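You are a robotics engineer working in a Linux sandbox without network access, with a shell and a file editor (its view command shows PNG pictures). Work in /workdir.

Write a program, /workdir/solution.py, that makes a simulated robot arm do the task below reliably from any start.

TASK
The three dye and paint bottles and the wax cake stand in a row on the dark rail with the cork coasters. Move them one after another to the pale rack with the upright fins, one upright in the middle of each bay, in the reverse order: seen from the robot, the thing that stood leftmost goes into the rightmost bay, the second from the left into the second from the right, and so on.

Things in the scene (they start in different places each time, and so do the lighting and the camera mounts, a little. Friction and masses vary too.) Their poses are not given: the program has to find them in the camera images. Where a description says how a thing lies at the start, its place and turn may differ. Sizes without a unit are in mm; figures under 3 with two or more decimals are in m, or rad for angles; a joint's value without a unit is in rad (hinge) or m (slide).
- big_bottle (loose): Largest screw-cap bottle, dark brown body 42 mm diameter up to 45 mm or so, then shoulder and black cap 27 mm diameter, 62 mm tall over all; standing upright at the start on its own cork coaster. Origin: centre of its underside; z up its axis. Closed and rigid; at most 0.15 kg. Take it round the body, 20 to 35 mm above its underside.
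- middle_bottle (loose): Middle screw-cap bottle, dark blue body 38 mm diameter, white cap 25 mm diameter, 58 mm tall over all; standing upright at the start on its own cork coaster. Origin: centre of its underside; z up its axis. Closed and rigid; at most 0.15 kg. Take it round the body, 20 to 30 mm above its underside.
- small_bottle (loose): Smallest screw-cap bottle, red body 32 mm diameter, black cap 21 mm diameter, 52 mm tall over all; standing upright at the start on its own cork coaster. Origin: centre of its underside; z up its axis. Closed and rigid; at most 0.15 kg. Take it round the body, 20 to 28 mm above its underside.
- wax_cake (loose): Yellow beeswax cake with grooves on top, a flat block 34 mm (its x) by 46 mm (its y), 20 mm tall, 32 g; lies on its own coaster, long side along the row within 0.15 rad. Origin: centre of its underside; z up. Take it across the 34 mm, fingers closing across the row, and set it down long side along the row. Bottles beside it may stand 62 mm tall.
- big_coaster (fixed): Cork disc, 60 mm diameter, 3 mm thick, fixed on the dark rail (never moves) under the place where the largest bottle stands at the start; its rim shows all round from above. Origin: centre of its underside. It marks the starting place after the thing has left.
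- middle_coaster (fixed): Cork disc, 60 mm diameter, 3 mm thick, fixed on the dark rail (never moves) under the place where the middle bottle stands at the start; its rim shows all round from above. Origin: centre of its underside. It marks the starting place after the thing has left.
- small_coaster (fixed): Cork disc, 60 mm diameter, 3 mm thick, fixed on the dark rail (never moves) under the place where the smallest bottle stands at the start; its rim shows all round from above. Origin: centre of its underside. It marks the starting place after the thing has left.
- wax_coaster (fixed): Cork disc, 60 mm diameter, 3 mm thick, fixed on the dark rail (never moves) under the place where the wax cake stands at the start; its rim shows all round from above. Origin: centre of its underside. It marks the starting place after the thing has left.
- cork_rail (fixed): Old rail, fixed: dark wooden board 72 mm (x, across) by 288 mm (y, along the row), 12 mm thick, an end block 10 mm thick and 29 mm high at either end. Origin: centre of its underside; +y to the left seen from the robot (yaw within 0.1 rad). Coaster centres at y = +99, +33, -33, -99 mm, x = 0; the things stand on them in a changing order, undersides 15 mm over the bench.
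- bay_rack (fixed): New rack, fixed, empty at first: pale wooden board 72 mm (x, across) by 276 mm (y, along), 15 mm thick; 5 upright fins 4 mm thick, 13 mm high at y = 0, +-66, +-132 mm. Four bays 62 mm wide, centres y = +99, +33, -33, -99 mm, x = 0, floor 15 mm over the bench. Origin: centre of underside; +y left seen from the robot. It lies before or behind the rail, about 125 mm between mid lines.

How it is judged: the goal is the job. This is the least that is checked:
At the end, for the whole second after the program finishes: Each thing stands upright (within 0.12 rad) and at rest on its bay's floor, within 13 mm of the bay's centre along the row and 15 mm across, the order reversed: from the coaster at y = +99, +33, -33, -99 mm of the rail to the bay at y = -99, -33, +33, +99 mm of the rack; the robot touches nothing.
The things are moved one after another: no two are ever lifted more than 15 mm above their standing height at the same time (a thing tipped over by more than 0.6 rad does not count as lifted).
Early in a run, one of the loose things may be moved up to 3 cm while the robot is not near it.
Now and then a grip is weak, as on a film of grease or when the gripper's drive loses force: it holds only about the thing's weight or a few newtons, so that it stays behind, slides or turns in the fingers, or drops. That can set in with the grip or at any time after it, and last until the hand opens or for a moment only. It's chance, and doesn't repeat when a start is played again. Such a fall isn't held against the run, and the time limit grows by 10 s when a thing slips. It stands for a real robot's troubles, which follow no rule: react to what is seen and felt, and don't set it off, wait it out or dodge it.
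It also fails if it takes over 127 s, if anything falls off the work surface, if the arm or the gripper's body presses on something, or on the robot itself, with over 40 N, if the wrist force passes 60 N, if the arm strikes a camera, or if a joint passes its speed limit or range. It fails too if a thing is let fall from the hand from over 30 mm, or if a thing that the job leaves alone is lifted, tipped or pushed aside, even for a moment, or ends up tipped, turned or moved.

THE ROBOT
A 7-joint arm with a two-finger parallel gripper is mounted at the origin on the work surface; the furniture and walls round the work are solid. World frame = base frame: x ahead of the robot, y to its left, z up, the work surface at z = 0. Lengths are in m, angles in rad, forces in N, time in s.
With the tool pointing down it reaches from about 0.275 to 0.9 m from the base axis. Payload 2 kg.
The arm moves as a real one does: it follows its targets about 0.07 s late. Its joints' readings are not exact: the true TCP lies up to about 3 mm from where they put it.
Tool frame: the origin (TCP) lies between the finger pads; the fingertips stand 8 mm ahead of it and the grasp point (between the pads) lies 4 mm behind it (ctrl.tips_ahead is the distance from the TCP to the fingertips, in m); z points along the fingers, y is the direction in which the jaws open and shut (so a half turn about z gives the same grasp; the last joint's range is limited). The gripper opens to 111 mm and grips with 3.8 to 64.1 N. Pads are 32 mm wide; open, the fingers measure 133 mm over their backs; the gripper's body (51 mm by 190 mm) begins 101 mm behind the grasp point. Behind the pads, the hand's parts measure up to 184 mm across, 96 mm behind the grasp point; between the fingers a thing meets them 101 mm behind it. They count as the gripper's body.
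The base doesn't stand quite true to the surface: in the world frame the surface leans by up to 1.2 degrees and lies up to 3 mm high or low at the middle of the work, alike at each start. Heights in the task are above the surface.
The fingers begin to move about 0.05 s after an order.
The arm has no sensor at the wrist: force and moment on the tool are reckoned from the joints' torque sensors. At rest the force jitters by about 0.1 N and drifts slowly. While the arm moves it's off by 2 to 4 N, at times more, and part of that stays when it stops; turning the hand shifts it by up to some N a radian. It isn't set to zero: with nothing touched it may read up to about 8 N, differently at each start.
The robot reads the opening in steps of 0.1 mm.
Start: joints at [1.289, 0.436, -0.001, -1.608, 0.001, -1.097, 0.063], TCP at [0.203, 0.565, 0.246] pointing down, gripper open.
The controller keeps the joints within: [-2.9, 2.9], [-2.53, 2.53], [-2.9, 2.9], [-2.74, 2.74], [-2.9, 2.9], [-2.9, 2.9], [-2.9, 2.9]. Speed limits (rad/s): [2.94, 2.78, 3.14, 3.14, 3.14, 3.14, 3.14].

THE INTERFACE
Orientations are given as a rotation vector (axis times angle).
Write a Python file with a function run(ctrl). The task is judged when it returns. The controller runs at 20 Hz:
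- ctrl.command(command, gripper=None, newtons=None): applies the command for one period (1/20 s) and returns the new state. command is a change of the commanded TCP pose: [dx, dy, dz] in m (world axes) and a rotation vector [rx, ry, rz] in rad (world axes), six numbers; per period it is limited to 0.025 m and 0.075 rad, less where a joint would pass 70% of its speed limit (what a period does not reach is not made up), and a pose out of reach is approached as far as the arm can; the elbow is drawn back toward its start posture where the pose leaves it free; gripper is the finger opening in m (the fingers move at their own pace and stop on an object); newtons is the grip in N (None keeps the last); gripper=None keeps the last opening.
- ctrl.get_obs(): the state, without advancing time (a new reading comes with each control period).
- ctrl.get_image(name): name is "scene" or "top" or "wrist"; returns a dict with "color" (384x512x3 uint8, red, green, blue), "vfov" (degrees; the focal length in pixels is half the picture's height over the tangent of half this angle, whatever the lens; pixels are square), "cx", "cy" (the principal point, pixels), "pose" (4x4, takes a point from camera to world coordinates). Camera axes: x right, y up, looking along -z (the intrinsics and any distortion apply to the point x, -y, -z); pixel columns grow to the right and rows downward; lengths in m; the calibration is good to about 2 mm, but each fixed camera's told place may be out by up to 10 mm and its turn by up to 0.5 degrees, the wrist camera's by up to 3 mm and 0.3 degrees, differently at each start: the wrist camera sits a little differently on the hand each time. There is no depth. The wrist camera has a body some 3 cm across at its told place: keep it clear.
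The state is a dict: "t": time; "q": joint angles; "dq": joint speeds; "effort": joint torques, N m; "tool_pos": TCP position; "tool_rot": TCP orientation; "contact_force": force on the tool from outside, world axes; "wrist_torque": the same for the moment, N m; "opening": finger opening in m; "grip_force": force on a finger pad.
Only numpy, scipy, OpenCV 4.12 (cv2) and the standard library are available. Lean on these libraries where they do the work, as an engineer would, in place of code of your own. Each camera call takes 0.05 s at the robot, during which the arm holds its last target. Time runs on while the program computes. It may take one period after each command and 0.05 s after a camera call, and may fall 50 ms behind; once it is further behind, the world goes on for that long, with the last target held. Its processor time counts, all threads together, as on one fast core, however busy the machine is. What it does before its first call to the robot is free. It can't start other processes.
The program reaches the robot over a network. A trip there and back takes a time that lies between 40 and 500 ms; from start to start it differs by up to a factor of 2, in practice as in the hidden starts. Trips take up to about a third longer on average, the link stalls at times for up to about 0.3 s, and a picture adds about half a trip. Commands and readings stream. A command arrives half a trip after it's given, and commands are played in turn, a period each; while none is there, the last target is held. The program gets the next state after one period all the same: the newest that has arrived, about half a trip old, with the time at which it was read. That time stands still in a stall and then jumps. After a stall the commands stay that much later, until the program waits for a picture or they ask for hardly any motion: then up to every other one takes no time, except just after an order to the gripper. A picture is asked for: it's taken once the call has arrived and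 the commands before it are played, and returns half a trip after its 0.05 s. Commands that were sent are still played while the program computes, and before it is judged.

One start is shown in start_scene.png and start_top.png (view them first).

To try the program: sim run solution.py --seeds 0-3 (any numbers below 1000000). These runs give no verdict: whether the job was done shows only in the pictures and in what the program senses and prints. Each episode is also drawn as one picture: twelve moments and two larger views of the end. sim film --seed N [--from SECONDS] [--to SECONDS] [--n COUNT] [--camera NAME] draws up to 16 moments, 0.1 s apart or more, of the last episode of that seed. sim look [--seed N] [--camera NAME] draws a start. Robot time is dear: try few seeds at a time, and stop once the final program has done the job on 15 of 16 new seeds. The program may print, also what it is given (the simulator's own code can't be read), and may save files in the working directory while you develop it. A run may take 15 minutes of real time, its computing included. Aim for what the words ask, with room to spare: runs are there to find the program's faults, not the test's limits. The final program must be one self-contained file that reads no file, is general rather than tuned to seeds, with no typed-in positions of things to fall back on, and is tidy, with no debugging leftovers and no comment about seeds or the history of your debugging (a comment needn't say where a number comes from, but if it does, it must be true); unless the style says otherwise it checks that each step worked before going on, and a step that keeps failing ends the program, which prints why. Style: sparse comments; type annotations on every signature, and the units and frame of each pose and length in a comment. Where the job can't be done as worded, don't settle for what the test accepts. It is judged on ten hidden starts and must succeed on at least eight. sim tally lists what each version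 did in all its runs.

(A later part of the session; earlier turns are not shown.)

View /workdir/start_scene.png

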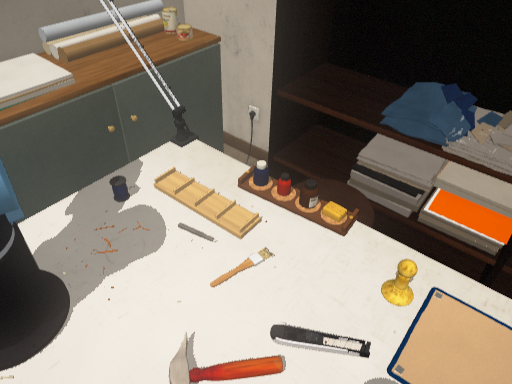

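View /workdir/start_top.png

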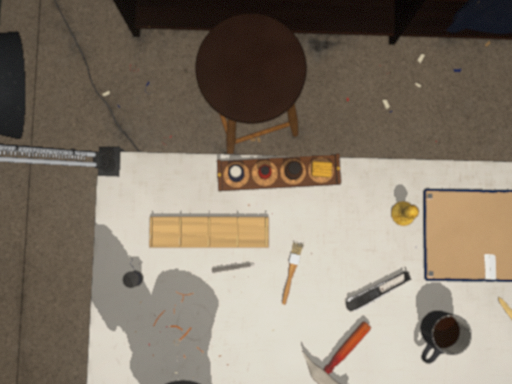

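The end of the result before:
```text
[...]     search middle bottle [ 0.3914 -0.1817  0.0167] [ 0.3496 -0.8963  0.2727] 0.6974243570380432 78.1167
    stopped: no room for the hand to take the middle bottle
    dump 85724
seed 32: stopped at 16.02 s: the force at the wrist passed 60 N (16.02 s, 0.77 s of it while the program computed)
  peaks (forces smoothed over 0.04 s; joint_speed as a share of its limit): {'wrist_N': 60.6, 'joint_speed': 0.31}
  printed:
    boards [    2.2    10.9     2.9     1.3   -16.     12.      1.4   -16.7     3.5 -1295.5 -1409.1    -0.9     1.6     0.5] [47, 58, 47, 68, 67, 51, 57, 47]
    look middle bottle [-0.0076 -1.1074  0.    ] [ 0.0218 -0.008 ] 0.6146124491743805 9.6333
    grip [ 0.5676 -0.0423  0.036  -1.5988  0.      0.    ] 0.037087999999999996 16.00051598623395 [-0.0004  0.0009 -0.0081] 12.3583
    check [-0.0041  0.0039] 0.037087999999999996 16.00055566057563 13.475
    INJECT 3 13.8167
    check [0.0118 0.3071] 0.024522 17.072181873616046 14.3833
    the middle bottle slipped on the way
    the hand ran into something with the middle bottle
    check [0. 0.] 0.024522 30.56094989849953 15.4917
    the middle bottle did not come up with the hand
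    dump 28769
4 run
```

```bash
cd /workdir; sim film --seed 32 --from 13.6 --to 16.0 --n 12 --camera wrist; sim film --seed 20 --from 64.2 --to 70.5 --n 12 --camera wrist;  sim film --seed 30 --from 14.6 --to 20 --n 12 --camera wrist; sim film --seed 31 --from 49.4 --to 72 --n 16 --camera wrist; ls -t pics | head -8
```

```text
picture: /workdir/pics/part_0_32.png
picture: /workdir/pics/part_1_20.png
picture: /workdir/pics/part_2_30.png
picture: /workdir/pics/part_3_31.png
part_3_31.png
part_2_30.png
part_1_20.png
part_0_32.png
film_24_32.png
film_24_31.png
film_24_30.png
film_24_20.png
```

View /workdir/pics/part_0_32.png

View /workdir/pics/part_1_20.png

View /workdir/pics/part_2_30.png

View /workdir/pics/part_3_31.png

```bash
cd /workdir; python3 - <<'E'
import pickle,numpy as np
np.set_printoptions(precision=1,suppress=True,linewidth=250)
log,ims=pickle.load(open(f'd/r28769.pkl','rb'))
p=ims[0][2]['tool_pos'].copy()
for c,g,n,o in log:
    p=p+c[:3]
    if o['t']>13.7: print(round(o['t'],2),p*1000,o['tool_pos']*1000,o['contact_force'],round(o['opening']*1000,1),round(o['grip_force'],1),g,n)
E
```

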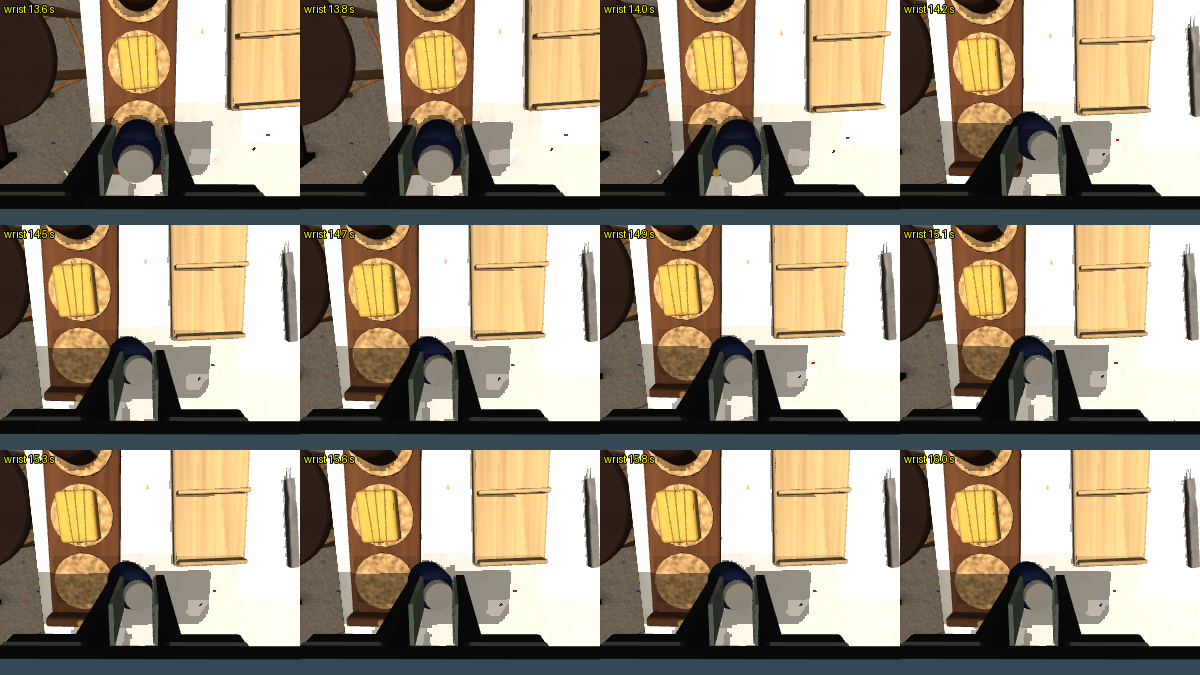

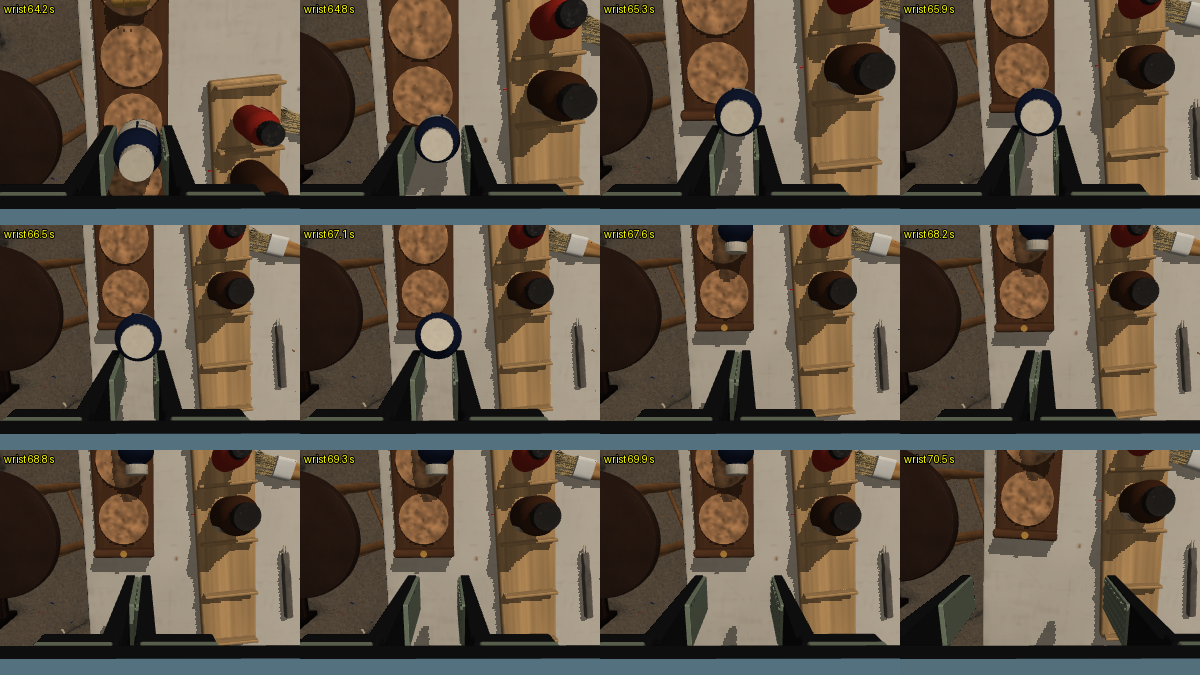

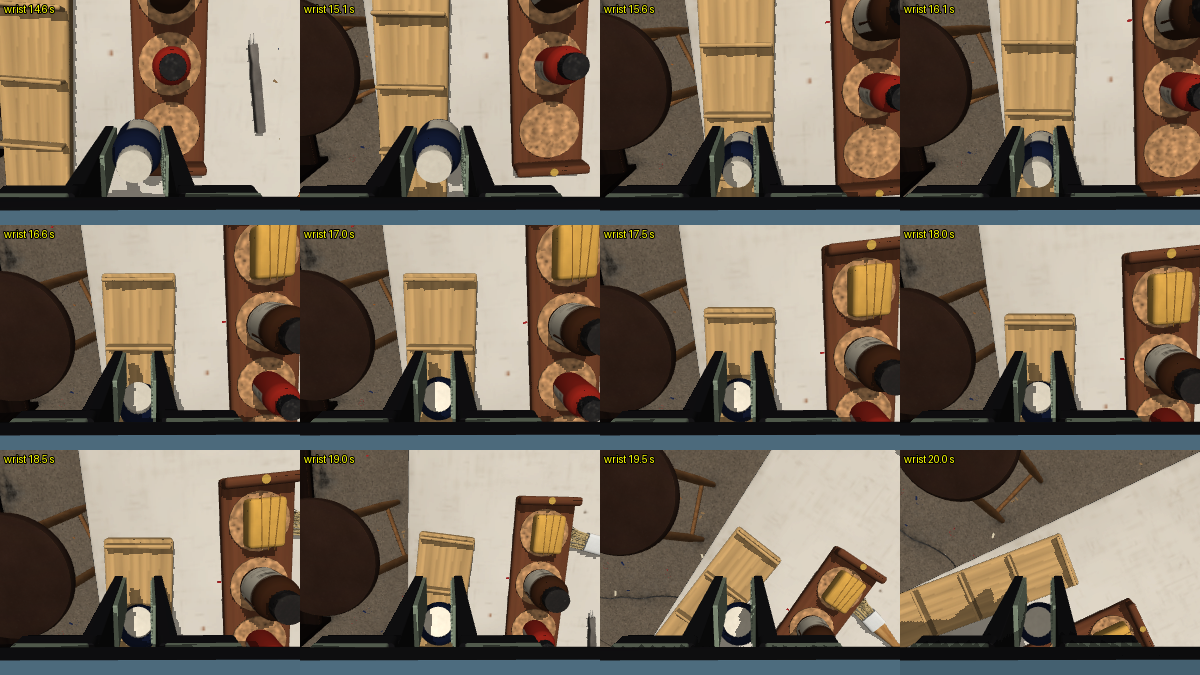

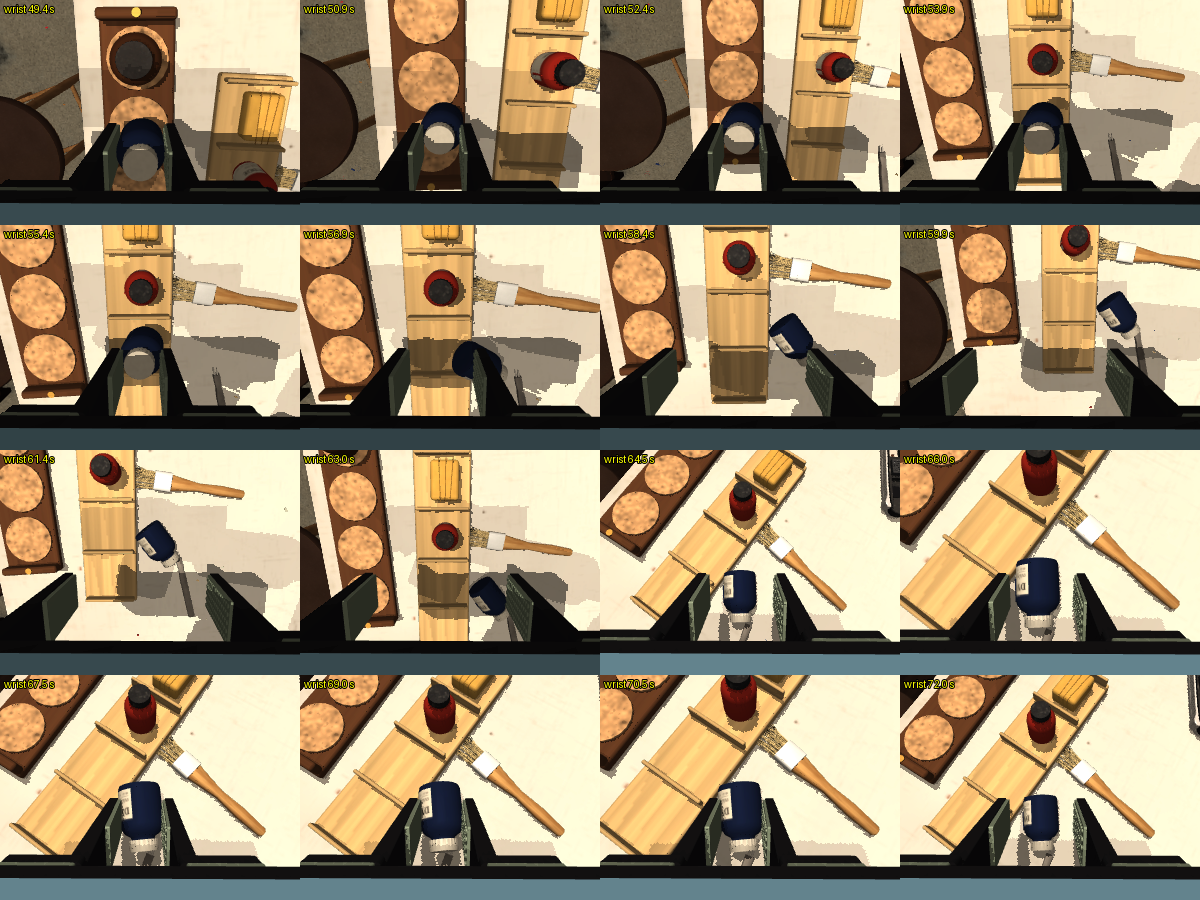

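```text
13.72 [557.1 -43.4  67.1] [567.8 -43.1  67.1] [2.8 3.6 0.6] 37.1 16.0 None None
13.78 [550.9 -43.7  67.2] [566.8 -43.1  66.6] [2.9 3.7 0.6] 37.1 16.0 None None
13.82 [543.6 -44.   67.2] [565.3 -43.   66.1] [3.3 3.7 0.9] 37.1 16.0 None None
13.88 [535.8 -44.4  67.2] [561.9 -43.1  65.4] [3.8 3.7 0.3] 37.1 16.0 None None
13.93 [527.8 -44.7  67.2] [557.2 -43.3  65.2] [4.  3.4 0.7] 37.1 16.0 None None
13.97 [519.8 -45.1  67.2] [551.  -43.4  65.3] [3.1 3.  0.5] 37.1 16.0 None None
14.03 [511.8 -45.4  67.3] [543.7 -43.4  65.6] [2.6 2.9 1.2] 37.5 1.0 None None
14.07 [511.8 -45.4  67.3] [535.8 -43.6  66.1] [2.9 2.9 2. ] 38.6 0.0 None None
14.12 [511.8 -45.4  67.3] [529.  -44.   66.5] [-1.9  2.9  3.2] 38.8 0.1 None None
14.43 [511.8 -45.4  67.3] [509.7 -45.3  68.2] [-7.5  4.5 24.4] 24.6 20.1 None None
14.48 [511.8 -45.4  67.7] [509.6 -45.4  68.2] [-8.   4.6 26.4] 24.6 20.7 None None
14.53 [511.8 -45.4  68.7] [509.7 -45.5  68.2] [-7.8  4.6 25.5] 24.6 20.3 None None
14.58 [511.8 -45.4  70.5] [509.7 -45.5  68.2] [-7.8  4.7 25.4] 24.6 20.3 None None
14.63 [511.8 -45.5  73. ] [509.7 -45.5  68.2] [-7.3  4.7 24.9] 24.6 20.3 None None
14.68 [511.8 -45.5  76. ] [509.7 -45.5  68.2] [-6.5  4.4 22.6] 24.6 19.8 None None
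14.73 [511.8 -45.5  78.9] [509.8 -45.4  68.5] [-3.8  3.8 12.3] 24.5 16.9 None None
14.78 [511.8 -45.6  81.2] [510.1 -45.4  69.2] [-0.5  2.6  0.2] 24.5 15.2 None None
14.83 [511.8 -45.5  78.9] [510.5 -45.3  70.8] [ 2.   2.4 -0. ] 24.5 15.7 None None
14.87 [511.8 -45.5  76. ] [511.1 -45.3  72.6] [ 1.4  2.7 -0.3] 24.5 15.7 None None
14.93 [511.8 -45.5  73. ] [512.  -45.5  77.1] [1.6 3.  0.4] 24.5 15.7 None None
14.98 [511.8 -45.4  70.5] [512.7 -45.6  80.2] [1.7 3.1 2. ] 24.5 15.7 None None
15.03 [511.8 -45.4  68.7] [513.6 -45.7  81. ] [1.4 3.5 1.8] 24.5 15.7 None None
15.08 [511.8 -45.4  67.7] [514.5 -45.9  79.6] [2.4 3.5 2.1] 24.5 15.7 None None
15.13 [511.8 -45.4  67.3] [514.4 -46.1  76.4] [2.3 3.3 2.1] 24.5 15.7 None None
15.18 [511.8 -45.4  67.3] [513.3 -46.1  72.6] [1.9 3.4 1.9] 24.5 15.7 None None
15.23 [511.8 -45.4  67.3] [512.  -46.   69.5] [-4.2  2.5 30.8] 24.5 26.1 None None
15.54 [511.8 -45.4  67.3] [511.8 -46.2  68.7] [-6.5  4.6 40.8] 24.5 30.6 0.0 13.75
15.58 [511.8 -45.4  67.3] [511.8 -46.2  68.7] [-6.5  4.7 40.7] 24.5 30.6 0.0 11.5
15.64 [511.8 -45.4  67.3] [511.8 -46.2  68.7] [-6.6  4.7 40.5] 24.6 28.6 0.0 9.25
15.68 [511.8 -45.4  67.3] [511.8 -46.2  68.7] [-6.7  4.8 40.4] 24.6 28.6 0.0 7.0
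15.74 [511.8 -45.4  66.7] [511.8 -46.2  68.7] [-6.8  4.7 40.1] 24.8 24.6 None None
15.79 [511.8 -45.4  65.5] [511.8 -46.2  68.7] [-6.9  4.7 39.9] 24.8 22.6 None None
15.84 [511.8 -45.4  63.7] [511.7 -46.2  68.7] [-7.   4.6 39.7] 24.9 22.6 None None
15.89 [511.8 -45.3  61.3] [511.8 -46.2  68.7] [-7.1  4.6 39.9] 24.9 22.6 None None
15.94 [511.8 -45.3  58.8] [511.8 -46.3  68.7] [-8.1  5.1 43.3] 24.9 23.6 None None
```

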